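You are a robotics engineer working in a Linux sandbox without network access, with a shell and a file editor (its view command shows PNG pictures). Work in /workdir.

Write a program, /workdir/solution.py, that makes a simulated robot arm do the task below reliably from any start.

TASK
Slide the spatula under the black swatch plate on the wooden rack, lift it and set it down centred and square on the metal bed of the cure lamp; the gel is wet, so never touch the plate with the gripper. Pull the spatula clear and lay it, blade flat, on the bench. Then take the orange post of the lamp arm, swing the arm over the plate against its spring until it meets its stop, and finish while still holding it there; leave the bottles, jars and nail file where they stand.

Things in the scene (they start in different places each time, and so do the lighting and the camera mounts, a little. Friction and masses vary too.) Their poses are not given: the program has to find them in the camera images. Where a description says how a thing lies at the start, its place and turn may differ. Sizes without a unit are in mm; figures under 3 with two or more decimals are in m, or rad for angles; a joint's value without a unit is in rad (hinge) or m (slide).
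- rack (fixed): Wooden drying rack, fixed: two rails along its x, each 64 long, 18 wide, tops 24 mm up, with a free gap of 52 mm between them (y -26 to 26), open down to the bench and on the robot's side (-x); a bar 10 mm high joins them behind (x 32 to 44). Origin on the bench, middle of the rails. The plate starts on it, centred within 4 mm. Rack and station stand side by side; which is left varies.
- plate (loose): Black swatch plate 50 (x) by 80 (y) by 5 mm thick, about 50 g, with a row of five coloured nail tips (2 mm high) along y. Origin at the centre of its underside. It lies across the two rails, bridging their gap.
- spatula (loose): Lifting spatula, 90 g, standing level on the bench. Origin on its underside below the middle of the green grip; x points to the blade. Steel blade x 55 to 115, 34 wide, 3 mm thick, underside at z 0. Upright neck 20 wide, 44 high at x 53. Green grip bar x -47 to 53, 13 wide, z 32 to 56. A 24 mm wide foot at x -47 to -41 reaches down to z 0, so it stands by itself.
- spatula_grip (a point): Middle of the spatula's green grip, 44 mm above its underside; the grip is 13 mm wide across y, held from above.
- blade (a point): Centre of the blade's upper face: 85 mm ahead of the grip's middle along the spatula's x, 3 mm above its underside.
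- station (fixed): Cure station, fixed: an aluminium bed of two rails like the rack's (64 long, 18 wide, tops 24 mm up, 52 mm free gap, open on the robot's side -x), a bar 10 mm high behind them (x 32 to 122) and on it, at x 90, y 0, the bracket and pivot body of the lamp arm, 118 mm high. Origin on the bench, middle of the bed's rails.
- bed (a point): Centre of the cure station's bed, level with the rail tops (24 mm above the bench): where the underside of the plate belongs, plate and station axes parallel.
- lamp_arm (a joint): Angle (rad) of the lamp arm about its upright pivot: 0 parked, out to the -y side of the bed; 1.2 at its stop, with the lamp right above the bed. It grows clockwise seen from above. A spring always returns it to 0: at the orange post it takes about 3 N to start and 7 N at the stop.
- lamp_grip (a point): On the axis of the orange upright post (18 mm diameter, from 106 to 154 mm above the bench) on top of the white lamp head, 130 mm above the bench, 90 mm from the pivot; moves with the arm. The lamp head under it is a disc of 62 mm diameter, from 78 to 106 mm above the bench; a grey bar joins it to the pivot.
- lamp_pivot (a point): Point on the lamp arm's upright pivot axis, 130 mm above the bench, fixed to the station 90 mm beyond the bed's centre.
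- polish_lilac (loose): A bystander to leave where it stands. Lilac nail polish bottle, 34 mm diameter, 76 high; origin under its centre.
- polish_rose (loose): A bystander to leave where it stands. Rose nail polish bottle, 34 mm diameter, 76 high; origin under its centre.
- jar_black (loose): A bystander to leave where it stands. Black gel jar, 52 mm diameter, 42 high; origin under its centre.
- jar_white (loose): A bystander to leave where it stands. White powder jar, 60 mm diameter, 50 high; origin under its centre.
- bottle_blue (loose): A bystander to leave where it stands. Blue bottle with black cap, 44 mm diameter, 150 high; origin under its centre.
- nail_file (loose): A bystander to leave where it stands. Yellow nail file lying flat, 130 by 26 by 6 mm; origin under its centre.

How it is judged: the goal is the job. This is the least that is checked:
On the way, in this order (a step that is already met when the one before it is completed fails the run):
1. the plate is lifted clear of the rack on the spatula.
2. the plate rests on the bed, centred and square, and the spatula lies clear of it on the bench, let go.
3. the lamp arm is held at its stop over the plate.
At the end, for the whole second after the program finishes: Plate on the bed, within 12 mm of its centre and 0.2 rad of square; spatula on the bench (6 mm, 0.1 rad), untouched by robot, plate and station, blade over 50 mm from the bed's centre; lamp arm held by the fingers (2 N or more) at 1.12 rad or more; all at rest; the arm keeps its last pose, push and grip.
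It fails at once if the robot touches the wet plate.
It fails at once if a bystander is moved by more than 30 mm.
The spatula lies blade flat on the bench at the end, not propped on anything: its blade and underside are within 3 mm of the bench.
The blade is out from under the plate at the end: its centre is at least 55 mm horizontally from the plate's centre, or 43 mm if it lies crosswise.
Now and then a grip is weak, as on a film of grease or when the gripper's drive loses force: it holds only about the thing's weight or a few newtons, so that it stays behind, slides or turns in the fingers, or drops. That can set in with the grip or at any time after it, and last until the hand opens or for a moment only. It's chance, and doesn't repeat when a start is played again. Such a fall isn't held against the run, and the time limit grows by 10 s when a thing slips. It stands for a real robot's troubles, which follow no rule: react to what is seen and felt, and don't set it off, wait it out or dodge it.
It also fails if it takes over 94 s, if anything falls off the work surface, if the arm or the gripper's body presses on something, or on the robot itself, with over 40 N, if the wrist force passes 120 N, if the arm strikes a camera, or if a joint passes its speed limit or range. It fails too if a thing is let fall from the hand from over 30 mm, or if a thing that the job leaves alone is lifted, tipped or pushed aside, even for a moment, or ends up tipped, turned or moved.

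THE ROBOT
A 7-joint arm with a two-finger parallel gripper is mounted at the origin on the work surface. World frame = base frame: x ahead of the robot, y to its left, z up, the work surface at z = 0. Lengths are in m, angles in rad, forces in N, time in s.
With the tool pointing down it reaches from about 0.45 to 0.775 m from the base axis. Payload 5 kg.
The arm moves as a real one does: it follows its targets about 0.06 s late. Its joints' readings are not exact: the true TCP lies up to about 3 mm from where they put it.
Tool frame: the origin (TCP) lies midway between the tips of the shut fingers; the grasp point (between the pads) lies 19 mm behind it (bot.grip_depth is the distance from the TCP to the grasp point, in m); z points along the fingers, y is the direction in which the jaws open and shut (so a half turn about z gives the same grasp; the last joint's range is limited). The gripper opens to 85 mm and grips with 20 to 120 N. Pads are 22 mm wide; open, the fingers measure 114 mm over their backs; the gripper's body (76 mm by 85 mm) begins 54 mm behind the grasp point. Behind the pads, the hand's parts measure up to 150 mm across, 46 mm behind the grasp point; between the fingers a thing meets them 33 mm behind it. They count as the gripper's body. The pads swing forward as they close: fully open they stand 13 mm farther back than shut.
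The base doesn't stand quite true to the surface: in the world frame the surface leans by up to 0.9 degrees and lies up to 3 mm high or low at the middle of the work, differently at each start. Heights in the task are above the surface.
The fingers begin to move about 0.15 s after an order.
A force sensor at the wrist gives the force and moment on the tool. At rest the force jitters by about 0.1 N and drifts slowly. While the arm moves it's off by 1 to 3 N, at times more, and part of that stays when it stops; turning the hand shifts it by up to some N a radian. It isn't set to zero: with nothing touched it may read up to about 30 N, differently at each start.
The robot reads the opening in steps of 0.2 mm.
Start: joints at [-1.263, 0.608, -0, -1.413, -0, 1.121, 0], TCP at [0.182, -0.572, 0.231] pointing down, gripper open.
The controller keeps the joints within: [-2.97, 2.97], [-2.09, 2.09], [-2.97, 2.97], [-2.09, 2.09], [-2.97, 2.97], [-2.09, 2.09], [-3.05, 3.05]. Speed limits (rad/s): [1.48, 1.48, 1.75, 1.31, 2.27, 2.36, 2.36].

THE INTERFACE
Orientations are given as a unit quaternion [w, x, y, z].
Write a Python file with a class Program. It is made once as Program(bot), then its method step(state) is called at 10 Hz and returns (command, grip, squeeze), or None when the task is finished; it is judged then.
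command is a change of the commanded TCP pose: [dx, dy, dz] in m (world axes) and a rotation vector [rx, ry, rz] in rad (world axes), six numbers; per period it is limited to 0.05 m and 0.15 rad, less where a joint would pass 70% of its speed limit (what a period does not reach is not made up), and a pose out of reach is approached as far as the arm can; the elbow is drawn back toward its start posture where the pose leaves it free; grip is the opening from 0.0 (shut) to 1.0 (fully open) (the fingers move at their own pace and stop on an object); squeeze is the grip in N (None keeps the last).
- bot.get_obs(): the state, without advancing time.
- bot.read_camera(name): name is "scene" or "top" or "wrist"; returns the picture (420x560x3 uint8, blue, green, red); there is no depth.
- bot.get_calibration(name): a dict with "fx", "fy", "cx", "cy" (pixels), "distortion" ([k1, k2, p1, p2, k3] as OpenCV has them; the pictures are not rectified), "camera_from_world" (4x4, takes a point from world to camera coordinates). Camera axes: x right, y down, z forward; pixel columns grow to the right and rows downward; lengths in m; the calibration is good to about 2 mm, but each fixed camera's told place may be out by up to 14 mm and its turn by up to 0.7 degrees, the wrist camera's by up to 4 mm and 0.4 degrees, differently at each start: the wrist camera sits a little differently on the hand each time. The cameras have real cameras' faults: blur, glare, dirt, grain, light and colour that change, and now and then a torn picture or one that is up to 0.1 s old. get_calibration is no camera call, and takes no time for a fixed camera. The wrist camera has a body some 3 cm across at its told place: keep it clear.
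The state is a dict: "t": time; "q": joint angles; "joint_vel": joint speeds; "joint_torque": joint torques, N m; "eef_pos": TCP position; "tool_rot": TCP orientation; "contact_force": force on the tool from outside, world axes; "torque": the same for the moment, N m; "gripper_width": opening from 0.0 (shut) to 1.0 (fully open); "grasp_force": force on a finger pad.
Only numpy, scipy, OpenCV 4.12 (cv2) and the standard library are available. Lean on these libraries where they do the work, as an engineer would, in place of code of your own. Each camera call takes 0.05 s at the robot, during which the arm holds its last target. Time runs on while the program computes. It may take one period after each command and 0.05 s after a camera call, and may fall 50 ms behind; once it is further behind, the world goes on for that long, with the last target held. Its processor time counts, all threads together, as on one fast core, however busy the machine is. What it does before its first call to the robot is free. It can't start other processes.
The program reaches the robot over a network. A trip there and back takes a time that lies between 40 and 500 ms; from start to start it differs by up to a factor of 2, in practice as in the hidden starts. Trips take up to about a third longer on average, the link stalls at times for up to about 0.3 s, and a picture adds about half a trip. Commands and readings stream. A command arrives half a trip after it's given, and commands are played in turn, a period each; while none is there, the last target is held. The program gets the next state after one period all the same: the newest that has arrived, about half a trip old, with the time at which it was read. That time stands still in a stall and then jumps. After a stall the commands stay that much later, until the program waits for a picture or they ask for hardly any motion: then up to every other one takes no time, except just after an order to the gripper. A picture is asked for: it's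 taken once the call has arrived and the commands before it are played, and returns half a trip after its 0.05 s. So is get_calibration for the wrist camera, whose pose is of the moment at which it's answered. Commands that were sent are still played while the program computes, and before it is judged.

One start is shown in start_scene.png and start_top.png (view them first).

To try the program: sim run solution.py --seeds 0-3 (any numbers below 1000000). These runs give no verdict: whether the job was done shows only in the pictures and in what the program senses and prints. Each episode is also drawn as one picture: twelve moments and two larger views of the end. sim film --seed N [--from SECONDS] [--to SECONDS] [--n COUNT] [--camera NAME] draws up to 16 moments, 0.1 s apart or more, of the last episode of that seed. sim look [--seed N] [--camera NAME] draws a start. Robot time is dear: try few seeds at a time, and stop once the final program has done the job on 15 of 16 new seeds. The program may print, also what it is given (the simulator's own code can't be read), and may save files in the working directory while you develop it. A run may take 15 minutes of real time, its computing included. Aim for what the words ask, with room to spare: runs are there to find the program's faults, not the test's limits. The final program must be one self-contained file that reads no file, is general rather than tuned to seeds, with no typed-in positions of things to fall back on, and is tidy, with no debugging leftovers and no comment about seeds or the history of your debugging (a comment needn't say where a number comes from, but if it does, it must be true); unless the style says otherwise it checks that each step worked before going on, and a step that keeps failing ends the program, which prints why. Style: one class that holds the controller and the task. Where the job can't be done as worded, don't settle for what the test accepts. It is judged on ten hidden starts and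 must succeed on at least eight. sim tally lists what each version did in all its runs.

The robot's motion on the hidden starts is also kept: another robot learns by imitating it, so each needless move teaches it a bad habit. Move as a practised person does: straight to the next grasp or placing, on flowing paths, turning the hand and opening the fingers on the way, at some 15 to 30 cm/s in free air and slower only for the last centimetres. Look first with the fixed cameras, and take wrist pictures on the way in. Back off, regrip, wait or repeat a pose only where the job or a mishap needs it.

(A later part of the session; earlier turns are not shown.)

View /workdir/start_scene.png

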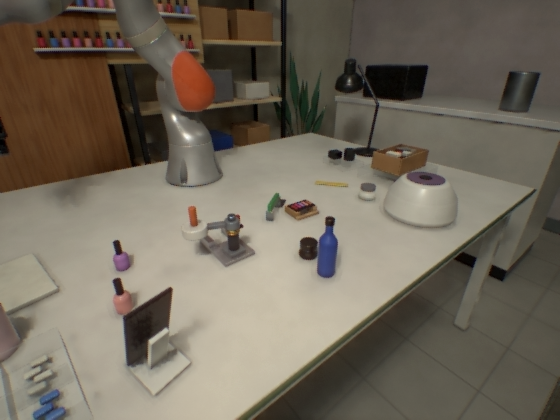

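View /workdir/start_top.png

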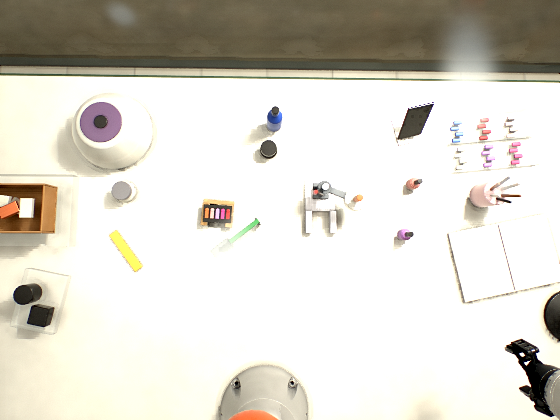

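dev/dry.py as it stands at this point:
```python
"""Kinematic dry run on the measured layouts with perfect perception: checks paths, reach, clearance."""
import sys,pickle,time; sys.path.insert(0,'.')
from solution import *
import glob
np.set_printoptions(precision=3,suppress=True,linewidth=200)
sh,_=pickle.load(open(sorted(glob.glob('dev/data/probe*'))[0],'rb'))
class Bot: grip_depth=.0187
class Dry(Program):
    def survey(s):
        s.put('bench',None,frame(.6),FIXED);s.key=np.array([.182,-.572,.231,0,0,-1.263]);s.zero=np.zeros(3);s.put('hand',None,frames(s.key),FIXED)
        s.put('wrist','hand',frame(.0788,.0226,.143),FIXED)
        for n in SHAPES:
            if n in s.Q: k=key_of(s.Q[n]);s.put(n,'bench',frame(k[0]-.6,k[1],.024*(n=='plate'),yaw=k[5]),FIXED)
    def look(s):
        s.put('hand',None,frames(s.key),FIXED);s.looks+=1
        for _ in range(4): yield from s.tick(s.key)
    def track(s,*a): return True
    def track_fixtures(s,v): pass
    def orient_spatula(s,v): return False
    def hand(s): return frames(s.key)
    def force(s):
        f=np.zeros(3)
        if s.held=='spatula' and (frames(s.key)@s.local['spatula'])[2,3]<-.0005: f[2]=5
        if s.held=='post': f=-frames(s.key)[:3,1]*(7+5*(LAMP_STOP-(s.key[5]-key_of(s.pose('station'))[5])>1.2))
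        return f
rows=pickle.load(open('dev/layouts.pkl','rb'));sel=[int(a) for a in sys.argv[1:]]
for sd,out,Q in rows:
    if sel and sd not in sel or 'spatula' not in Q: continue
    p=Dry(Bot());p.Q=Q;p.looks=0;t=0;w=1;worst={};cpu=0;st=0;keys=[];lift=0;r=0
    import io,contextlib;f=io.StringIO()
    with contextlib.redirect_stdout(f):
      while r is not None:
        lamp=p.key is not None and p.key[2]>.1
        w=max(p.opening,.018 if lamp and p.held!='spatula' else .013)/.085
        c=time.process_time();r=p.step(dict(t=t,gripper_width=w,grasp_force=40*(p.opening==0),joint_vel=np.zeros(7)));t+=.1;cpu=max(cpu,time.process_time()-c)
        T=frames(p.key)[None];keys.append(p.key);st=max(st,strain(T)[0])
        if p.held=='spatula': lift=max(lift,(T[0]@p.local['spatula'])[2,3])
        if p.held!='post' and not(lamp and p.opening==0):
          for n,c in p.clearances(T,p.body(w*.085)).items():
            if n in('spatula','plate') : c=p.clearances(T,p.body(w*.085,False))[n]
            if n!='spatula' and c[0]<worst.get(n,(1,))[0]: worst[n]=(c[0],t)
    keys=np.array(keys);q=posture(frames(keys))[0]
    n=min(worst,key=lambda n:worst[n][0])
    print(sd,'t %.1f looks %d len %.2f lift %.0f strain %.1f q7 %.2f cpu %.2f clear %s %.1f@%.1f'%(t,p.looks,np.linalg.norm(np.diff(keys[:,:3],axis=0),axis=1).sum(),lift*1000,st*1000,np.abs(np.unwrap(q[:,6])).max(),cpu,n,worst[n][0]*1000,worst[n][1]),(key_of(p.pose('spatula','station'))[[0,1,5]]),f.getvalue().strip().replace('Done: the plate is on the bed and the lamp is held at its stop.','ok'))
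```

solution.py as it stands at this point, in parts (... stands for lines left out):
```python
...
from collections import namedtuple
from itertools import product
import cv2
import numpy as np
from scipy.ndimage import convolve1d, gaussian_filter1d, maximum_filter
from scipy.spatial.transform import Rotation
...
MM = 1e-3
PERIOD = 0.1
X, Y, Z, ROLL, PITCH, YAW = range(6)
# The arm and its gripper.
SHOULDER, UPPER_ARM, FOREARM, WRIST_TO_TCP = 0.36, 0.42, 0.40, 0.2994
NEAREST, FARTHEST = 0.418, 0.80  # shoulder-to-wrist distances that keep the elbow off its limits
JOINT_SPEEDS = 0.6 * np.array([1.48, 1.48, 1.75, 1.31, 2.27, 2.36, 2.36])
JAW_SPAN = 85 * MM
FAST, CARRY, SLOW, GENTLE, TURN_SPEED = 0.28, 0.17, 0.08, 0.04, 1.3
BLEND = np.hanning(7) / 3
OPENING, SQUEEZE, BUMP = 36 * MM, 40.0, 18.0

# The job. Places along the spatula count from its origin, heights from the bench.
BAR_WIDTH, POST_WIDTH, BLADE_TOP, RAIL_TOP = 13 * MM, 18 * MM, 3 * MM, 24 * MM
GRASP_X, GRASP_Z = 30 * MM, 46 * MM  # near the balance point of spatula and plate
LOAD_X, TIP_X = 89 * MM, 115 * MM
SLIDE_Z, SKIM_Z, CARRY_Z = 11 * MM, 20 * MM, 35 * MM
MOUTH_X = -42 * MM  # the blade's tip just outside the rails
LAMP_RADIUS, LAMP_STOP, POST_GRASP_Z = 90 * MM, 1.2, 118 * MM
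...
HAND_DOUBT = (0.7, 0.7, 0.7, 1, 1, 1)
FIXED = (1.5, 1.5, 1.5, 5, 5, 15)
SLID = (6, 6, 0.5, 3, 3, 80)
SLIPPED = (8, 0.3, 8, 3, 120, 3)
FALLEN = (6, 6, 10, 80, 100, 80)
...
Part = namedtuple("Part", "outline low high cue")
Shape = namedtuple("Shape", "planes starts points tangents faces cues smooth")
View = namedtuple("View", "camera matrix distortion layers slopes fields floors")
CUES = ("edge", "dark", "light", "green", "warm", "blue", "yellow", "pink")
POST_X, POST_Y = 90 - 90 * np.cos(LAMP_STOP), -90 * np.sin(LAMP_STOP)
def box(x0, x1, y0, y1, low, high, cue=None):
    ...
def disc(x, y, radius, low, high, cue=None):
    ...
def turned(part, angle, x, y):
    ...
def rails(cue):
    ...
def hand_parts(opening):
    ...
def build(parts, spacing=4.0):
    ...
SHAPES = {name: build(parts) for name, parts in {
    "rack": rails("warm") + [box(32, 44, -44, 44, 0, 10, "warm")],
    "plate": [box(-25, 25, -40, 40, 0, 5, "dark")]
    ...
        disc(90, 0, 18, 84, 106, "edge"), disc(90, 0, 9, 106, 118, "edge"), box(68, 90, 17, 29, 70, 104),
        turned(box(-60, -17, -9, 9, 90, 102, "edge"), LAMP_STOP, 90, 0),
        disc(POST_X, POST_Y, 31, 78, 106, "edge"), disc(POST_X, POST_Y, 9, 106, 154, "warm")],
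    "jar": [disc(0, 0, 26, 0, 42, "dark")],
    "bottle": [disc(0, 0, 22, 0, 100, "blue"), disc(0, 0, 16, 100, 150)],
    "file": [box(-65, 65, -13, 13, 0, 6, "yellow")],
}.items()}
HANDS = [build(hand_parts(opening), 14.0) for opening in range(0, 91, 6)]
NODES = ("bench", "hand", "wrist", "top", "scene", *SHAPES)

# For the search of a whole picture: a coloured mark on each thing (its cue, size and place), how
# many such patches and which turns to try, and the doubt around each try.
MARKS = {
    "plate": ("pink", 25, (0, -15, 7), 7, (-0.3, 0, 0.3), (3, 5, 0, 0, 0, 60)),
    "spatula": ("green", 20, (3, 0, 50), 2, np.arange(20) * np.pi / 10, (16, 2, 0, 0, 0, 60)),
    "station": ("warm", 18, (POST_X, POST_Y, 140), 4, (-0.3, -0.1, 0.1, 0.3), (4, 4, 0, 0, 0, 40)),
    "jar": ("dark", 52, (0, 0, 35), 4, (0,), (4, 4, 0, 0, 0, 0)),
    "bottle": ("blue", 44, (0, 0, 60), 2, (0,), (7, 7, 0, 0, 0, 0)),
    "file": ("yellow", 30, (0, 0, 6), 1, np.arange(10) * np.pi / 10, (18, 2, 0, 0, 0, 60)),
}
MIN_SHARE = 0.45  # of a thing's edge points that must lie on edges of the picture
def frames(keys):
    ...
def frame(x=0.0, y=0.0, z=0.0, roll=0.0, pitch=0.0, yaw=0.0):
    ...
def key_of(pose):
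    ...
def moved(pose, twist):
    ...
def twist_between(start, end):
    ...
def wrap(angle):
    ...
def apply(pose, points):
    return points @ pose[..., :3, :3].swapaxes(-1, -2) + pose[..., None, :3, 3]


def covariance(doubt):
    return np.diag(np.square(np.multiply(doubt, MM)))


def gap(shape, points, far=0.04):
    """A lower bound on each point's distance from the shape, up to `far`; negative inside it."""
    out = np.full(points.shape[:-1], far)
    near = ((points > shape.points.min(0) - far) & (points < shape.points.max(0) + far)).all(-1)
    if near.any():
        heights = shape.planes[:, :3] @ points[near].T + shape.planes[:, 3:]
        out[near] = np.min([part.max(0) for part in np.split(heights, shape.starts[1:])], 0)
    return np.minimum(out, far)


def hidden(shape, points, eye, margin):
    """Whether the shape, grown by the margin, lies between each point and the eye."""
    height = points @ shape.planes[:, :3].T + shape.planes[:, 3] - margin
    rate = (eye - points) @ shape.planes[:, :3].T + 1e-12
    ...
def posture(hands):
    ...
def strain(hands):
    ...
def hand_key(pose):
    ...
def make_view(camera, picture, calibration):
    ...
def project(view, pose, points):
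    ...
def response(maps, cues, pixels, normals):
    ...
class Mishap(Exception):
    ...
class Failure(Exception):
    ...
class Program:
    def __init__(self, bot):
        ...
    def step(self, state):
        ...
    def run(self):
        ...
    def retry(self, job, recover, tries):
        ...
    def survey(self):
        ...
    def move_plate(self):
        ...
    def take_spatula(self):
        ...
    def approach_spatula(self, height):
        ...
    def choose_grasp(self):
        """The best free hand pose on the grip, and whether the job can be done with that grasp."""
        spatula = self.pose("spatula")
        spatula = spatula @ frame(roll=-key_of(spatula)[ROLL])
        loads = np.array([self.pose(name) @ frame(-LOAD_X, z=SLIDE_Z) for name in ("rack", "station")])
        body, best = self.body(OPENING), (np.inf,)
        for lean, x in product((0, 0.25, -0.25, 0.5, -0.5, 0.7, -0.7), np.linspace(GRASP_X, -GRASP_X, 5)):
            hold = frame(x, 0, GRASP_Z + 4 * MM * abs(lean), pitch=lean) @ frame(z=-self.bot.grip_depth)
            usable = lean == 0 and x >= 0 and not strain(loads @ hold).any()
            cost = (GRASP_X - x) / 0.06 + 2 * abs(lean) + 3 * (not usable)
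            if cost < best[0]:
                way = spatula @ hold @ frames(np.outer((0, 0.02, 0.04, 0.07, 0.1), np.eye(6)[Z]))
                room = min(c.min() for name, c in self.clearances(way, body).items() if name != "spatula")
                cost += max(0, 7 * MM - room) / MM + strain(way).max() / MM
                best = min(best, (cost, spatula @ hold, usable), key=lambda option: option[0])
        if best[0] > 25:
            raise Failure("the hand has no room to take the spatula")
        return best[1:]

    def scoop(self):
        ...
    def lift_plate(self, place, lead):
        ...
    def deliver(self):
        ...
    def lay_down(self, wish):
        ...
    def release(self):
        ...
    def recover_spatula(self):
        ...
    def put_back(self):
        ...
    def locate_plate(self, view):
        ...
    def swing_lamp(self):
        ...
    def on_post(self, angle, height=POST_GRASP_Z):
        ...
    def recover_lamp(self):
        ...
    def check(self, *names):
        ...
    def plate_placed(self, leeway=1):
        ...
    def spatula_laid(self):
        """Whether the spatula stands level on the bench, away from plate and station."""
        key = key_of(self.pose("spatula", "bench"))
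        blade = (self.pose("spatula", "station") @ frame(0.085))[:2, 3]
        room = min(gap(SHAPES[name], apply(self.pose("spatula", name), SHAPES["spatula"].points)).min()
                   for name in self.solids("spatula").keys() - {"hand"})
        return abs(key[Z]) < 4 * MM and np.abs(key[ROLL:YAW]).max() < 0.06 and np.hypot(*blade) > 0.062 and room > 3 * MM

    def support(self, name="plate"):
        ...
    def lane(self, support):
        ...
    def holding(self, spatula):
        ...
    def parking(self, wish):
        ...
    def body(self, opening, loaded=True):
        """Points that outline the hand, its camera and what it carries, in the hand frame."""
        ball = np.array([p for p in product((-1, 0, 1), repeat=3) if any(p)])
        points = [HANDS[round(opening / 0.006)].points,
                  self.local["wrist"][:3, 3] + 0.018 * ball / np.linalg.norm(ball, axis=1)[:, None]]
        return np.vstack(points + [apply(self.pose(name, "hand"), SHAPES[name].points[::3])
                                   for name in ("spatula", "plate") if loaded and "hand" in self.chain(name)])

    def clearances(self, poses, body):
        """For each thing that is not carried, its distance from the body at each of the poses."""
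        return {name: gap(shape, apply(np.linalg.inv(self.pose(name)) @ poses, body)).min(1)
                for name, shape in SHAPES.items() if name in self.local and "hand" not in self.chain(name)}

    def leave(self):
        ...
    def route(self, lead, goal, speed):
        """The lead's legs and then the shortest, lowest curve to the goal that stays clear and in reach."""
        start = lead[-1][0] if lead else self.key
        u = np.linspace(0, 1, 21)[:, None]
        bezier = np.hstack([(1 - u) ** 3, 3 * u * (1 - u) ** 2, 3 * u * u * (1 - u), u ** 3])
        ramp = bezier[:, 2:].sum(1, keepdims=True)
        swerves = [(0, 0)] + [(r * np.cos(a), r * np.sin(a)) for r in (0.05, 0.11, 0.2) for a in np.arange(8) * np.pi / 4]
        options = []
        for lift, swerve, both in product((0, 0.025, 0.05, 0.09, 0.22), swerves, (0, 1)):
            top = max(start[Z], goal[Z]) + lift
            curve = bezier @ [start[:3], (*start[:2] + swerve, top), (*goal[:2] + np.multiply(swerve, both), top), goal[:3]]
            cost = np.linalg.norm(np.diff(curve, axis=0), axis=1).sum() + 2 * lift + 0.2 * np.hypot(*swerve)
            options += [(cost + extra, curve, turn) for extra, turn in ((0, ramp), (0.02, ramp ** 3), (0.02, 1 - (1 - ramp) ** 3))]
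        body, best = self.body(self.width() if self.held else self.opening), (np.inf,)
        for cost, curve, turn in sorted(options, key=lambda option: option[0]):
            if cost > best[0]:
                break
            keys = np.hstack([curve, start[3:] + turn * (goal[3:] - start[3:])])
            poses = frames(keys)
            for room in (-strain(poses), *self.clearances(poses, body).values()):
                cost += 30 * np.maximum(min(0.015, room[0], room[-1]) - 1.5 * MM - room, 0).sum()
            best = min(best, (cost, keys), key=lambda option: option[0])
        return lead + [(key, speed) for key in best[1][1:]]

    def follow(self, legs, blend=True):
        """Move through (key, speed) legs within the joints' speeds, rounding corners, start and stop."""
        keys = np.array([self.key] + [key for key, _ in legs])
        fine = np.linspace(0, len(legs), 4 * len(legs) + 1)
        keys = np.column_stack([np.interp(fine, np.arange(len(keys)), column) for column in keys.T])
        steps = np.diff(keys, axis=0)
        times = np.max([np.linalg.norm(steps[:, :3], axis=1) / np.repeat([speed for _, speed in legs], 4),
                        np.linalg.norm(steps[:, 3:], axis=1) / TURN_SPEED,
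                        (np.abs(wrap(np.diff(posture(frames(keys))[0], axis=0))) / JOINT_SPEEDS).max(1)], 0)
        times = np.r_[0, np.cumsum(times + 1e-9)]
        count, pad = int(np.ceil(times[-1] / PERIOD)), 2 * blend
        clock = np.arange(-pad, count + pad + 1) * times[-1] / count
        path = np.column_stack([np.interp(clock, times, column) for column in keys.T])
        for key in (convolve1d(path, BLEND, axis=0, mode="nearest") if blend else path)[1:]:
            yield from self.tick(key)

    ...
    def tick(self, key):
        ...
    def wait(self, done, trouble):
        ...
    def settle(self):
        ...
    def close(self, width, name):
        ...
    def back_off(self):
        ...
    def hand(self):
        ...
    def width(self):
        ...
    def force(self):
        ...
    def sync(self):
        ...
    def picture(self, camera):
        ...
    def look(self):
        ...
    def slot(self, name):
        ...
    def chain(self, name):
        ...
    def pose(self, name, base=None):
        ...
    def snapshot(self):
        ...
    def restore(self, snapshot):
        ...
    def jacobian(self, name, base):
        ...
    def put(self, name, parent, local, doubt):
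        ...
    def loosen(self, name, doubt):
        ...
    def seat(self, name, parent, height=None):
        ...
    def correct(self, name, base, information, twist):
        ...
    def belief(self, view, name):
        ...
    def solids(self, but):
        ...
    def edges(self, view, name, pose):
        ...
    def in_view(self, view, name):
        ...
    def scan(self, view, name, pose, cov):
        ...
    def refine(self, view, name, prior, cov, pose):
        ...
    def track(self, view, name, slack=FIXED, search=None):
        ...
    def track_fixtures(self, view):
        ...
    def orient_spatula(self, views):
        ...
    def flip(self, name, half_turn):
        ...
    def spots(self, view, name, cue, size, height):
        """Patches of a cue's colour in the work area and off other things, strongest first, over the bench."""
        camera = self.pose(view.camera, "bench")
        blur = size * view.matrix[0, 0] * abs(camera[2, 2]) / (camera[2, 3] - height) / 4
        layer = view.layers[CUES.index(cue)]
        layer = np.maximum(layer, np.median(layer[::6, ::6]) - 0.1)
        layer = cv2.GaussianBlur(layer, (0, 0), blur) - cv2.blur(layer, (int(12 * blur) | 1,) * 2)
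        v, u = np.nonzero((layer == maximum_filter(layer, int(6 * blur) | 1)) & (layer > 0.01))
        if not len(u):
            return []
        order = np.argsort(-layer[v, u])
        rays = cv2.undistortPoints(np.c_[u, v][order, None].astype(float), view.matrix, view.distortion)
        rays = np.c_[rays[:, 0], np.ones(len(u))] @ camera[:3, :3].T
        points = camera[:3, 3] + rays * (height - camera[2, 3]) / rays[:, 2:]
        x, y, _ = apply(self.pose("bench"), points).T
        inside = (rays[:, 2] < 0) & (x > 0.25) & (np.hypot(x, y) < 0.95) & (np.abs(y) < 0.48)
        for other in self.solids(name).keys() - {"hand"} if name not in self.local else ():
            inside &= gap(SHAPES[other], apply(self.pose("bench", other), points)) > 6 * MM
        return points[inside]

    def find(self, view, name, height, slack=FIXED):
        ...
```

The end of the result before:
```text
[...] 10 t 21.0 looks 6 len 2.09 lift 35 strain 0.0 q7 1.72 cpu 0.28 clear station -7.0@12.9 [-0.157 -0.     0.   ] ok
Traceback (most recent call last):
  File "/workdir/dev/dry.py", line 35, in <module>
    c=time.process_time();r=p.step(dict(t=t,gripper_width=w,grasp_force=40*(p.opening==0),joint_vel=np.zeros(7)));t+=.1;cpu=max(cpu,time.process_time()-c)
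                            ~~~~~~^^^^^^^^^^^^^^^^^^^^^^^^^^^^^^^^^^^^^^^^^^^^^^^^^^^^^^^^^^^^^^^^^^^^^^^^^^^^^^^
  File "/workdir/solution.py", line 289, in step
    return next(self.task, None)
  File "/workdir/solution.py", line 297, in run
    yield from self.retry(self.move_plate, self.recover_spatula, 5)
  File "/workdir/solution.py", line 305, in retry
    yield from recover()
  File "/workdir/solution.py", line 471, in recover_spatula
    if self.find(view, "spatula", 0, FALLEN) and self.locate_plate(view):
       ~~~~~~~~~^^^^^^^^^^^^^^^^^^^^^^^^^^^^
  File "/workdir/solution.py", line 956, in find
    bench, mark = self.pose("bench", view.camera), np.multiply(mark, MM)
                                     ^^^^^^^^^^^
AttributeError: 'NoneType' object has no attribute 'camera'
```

```bash
cd /workdir; python3 - <<'E'
p='solution.py';s=open(p).read()
def rep(a,b):
    global s
    assert s.count(a)==1,(s.count(a),a)
    s=s.replace(a,b)
rep("usable = lean == 0 and x >= 0 and not strain(loads @ hold).any()","usable = lean == 0 and (x == GRASP_X or x >= 0 and not strain(loads @ hold).any())")
rep('''def gap(shape, points, far=0.04):
    """A lower bound on each point's distance from the shape, up to `far`; negative inside it."""
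    out = np.full(points.shape[:-1], far)
    near = ((points > shape.points.min(0) - far) & (points < shape.points.max(0) + far)).all(-1)
    if near.any():
        heights = shape.planes[:, :3] @ points[near].T + shape.planes[:, 3:]
        out[near] = np.min([part.max(0) for part in np.split(heights, shape.starts[1:])], 0)
    return np.minimum(out, far)
''','''def gap(shape, pose, points):
    """A lower bound, up to ROOM, on each point's distance from the shape at a pose; negative inside."""
    corners = apply(pose, shape.points)
    near = np.ones(points.shape[:-1], bool)
    for axis, (low, high) in enumerate(zip(corners.min(0) - ROOM, corners.max(0) + ROOM)):
        near &= (points[..., axis] > low) & (points[..., axis] < high)
    out = np.full(near.shape, ROOM)
    if near.any():
        planes = shape.planes @ np.linalg.inv(pose)
        heights = planes[:, :3] @ points[near].T + planes[:, 3:]
        out[near] = np.min([part.max(0) for part in np.split(heights, shape.starts[1:])], 0)
    return np.minimum(out, ROOM)
''')
rep("OPENING, SQUEEZE, BUMP = 36 * MM, 40.0, 18.0\n","OPENING, SQUEEZE, BUMP = 36 * MM, 40.0, 18.0\nROOM = 14 * MM  # kept around things in free moves\n")
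rep("""        room = min(gap(SHAPES[name], apply(self.pose("spatula", name), SHAPES["spatula"].points)).min()
""","""        room = min(gap(SHAPES[name], self.pose(name, "spatula"), SHAPES["spatula"].points).min()
""")
rep("""        return {name: gap(shape, apply(np.linalg.inv(self.pose(name)) @ poses, body)).min(1)
""","""        points = (poses[..., :3, :].reshape(-1, 4) @ np.c_[body, np.ones(len(body))].T).reshape(*poses.shape[:-2], 3, -1)
        return {name: gap(shape, self.pose(name), points.swapaxes(-1, -2)).min(-1)
""")
rep("""gap(SHAPES[other], apply(self.pose("bench", other), points))""","""gap(SHAPES[other], self.pose(other, "bench"), points)""")
a=s.index("        options = []\n        for lift");b=s.index("    def follow(")
s=s[:a]+'''        options = np.array([(lift, *swerve, both) for lift, swerve, both in product((0, 0.025, 0.05, 0.09, 0.22), swerves, (0, 1))])
        controls = np.tile(np.array([start, start, goal, goal])[:, :3], (len(options), 1, 1))
        controls[:, 1:3, Z] = max(start[Z], goal[Z]) + options[:, :1]
        controls[:, 1, :2] += options[:, 1:3]
        controls[:, 2, :2] += options[:, 1:3] * options[:, 3:]
        curves = bezier @ controls
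        cost = np.linalg.norm(np.diff(curves, axis=1), axis=2).sum(1) + 2 * options[:, 0] + 0.2 * np.hypot(*options[:, 1:3].T)
        paths = np.concatenate([np.dstack([curves, np.broadcast_to(start[3:] + turn * (goal - start)[3:], curves.shape)])
                                for turn in (ramp, ramp ** 3, 1 - (1 - ramp) ** 3)])
        costs = np.r_[cost, cost + 0.02, cost + 0.02]
        body, order = self.body(self.width() if self.held else self.opening), np.argsort(costs)
        for batch in np.split(order, np.arange(1, len(order), 24)):
            if batch[0] != np.argmin(costs):
                break
            poses = frames(paths[batch].reshape(-1, 6))
            for room in (-strain(poses), *self.clearances(poses, body).values()):
                room = room.reshape(len(batch), -1)
                costs[batch] += 30 * np.maximum(np.minimum(room[:, :1], room[:, -1:]) - 2 * MM - room, 0).sum(1)
        return lead + [(key, speed) for key in paths[np.argmin(costs), 1:]]

'''+s[b:]
rep("if batch[0] != np.argmin(costs):","if costs[batch[0]] > costs.min():")
rep("""        return np.vstack(points + [apply(self.pose(name, "hand"), SHAPES[name].points[::3])""","""        return np.vstack(points + [apply(self.pose(name, "hand"), SHAPES[name].points[::4])""")
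rep("hand_parts(opening), 14.0)","hand_parts(opening), 18.0)")
open(p,'w').write(s)
p='dev/dry.py';s=open(p).read()
rep("            if n in('spatula','plate') : c=","            if p.parent['plate']=='spatula' and p.key[2]<.058: continue\n            if n in('spatula','plate') : c=")
open(p,'w').write(s)
E
wc -l solution.py; OMP_NUM_THREADS=1 python3 dev/dry.py $(seq 0 30) 37 55 64 78 82 130 134 148 156
```

```text
975 solution.py
0 t 22.9 looks 6 len 2.24 lift 57 strain 0.4 q7 2.92 cpu 0.11 clear rack 4.4@9.8 [-0.132 -0.062  0.8  ] ok
1 t 20.9 looks 6 len 2.03 lift 35 strain 0.0 q7 1.48 cpu 0.04 clear station 6.0@13.1 [-0.157  0.    -0.   ] ok
2 t 21.9 looks 6 len 1.94 lift 45 strain 0.0 q7 2.92 cpu 0.07 clear rack 5.6@9.3 [-0.157  0.     0.   ] ok
3 t 21.5 looks 6 len 1.89 lift 35 strain 0.0 q7 2.14 cpu 0.04 clear rack 5.5@4.8 [-0.157  0.     0.   ] ok
4 t 20.2 looks 6 len 1.90 lift 35 strain 0.0 q7 1.51 cpu 0.04 clear station 6.0@12.4 [-0.157 -0.     0.   ] ok
5 t 27.1 looks 7 len 2.47 lift 37 strain 0.8 q7 2.84 cpu 0.12 clear rack 3.5@14.0 [-0.157  0.    -0.   ] ok
6 t 22.0 looks 6 len 2.24 lift 35 strain 0.0 q7 1.43 cpu 0.08 clear rack 5.5@9.5 [-0.157  0.    -0.   ] ok
7 t 21.0 looks 6 len 1.82 lift 35 strain 0.0 q7 1.99 cpu 0.04 clear station 6.0@13.2 [-0.157 -0.    -0.   ] ok
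8 t 20.8 looks 6 len 2.03 lift 35 strain 0.0 q7 1.37 cpu 0.04 clear rack 5.8@8.1 [-0.157 -0.    -0.   ] ok
9 t 20.3 looks 6 len 1.96 lift 59 strain 0.0 q7 1.15 cpu 0.08 clear station 6.0@12.5 [-0.157  0.     0.   ] ok
10 t 21.0 looks 6 len 2.09 lift 35 strain 0.0 q7 1.72 cpu 0.05 clear rack 4.6@8.1 [-0.157 -0.     0.   ] ok
11 t 21.1 looks 6 len 2.04 lift 80 strain 0.0 q7 1.62 cpu 0.08 clear rack 5.8@8.3 [-0.145 -0.074  0.6  ] ok
12 t 21.5 looks 6 len 2.11 lift 35 strain 0.0 q7 1.40 cpu 0.04 clear rack 4.3@8.3 [-0.157 -0.    -0.   ] ok
13 t 26.6 looks 7 len 2.46 lift 56 strain 0.0 q7 2.75 cpu 0.11 clear rack 3.4@13.7 [-0.157  0.     0.   ] ok
14 t 20.7 looks 6 len 1.93 lift 35 strain 1.5 q7 1.03 cpu 0.04 clear station 6.0@12.9 [-0.157  0.     0.   ] ok
15 t 23.4 looks 6 len 2.27 lift 35 strain 0.0 q7 2.38 cpu 0.05 clear rack 3.5@10.3 [-0.154 -0.03   0.2  ] ok
16 t 21.5 looks 6 len 1.92 lift 35 strain 0.0 q7 2.22 cpu 0.04 clear rack 4.4@8.7 [-0.157 -0.     0.   ] ok
17 t 21.2 looks 6 len 2.11 lift 68 strain 0.9 q7 1.74 cpu 0.09 clear station 5.5@14.4 [-0.157 -0.03   0.   ] ok
18 t 20.3 looks 6 len 1.85 lift 35 strain 0.0 q7 1.03 cpu 0.04 clear station 6.0@12.5 [-0.157  0.    -0.   ] ok
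19 t 20.5 looks 6 len 1.97 lift 35 strain 0.0 q7 1.01 cpu 0.04 clear rack 4.0@7.7 [-0.157  0.    -0.   ] ok
20 t 21.3 looks 6 len 1.91 lift 55 strain 1.8 q7 1.24 cpu 0.09 clear station 6.0@12.3 [-0.132  0.057 -0.8  ] ok
21 t 22.1 looks 6 len 2.13 lift 35 strain 0.0 q7 2.83 cpu 0.04 clear rack 5.3@9.2 [-0.157  0.    -0.   ] ok
22 t 27.3 looks 7 len 2.29 lift 35 strain 0.8 q7 3.07 cpu 0.18 clear station 2.0@6.3 [-0.157  0.     0.   ] ok
23 t 21.0 looks 6 len 2.13 lift 57 strain 0.0 q7 1.45 cpu 0.08 clear station 6.0@13.2 [-0.155 -0.015  0.2  ] ok
24 t 21.3 looks 6 len 1.85 lift 35 strain 0.0 q7 2.07 cpu 0.04 clear rack 4.5@8.5 [-0.157  0.     0.   ] ok
25 t 20.2 looks 6 len 1.90 lift 35 strain 0.0 q7 1.71 cpu 0.04 clear station 6.0@12.3 [-0.157 -0.     0.   ] ok
26 t 21.5 looks 6 len 2.03 lift 74 strain 1.9 q7 1.40 cpu 0.19 clear station 6.0@13.1 [-0.132 -0.072  0.   ] ok
27 t 21.4 looks 6 len 2.00 lift 35 strain 0.0 q7 1.56 cpu 0.05 clear rack 4.3@8.6 [-0.157 -0.     0.   ] ok
28 t 22.2 looks 6 len 2.06 lift 35 strain 0.0 q7 1.81 cpu 0.05 clear rack 4.8@9.1 [-0.157  0.     0.   ] ok
29 t 21.8 looks 6 len 2.30 lift 76 strain 0.0 q7 1.68 cpu 0.10 clear station 5.9@15.0 [-0.155 -0.045  0.   ] ok
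30 t 20.1 looks 6 len 1.85 lift 35 strain 1.0 q7 1.55 cpu 0.05 clear station 6.0@12.3 [-0.157 -0.     0.   ] ok
37 t 27.0 looks 7 len 2.12 lift 35 strain 3.7 q7 2.81 cpu 0.07 clear rack 5.9@13.0 [-0.147  0.032 -0.4  ] ok
55 t 26.1 looks 7 len 2.26 lift 35 strain 0.0 q7 2.57 cpu 0.08 clear station -0.8@5.0 [-0.157  0.     0.   ] ok
64 t 21.0 looks 6 len 2.13 lift 67 strain 0.0 q7 1.00 cpu 0.09 clear station 6.0@13.1 [-0.157  0.    -0.   ] ok
78 t 26.8 looks 7 len 2.53 lift 56 strain 0.2 q7 1.42 cpu 0.16 clear station 6.0@18.9 [-0.157  0.    -0.   ] ok
82 t 27.1 looks 7 len 2.61 lift 56 strain 1.5 q7 2.06 cpu 0.35 clear rack 1.8@7.6 [-0.157  0.    -0.   ] ok
130 t 23.6 looks 6 len 2.09 lift 43 strain 0.0 q7 3.13 cpu 0.13 clear station -5.7@5.3 [-0.129  0.076 -0.   ] ok
134 t 26.3 looks 7 len 2.23 lift 56 strain 0.0 q7 2.80 cpu 0.18 clear station 4.1@4.2 [-0.138  0.074 -0.   ] ok
148 t 25.2 looks 7 len 2.24 lift 55 strain 0.9 q7 2.01 cpu 0.16 clear rack 5.5@12.1 [-0.162  0.045 -0.2  ] ok
156 t 24.9 looks 7 len 2.15 lift 56 strain 1.0 q7 1.36 cpu 0.23 clear rack 5.5@11.2 [-0.09  -0.082  0.   ] ok
```

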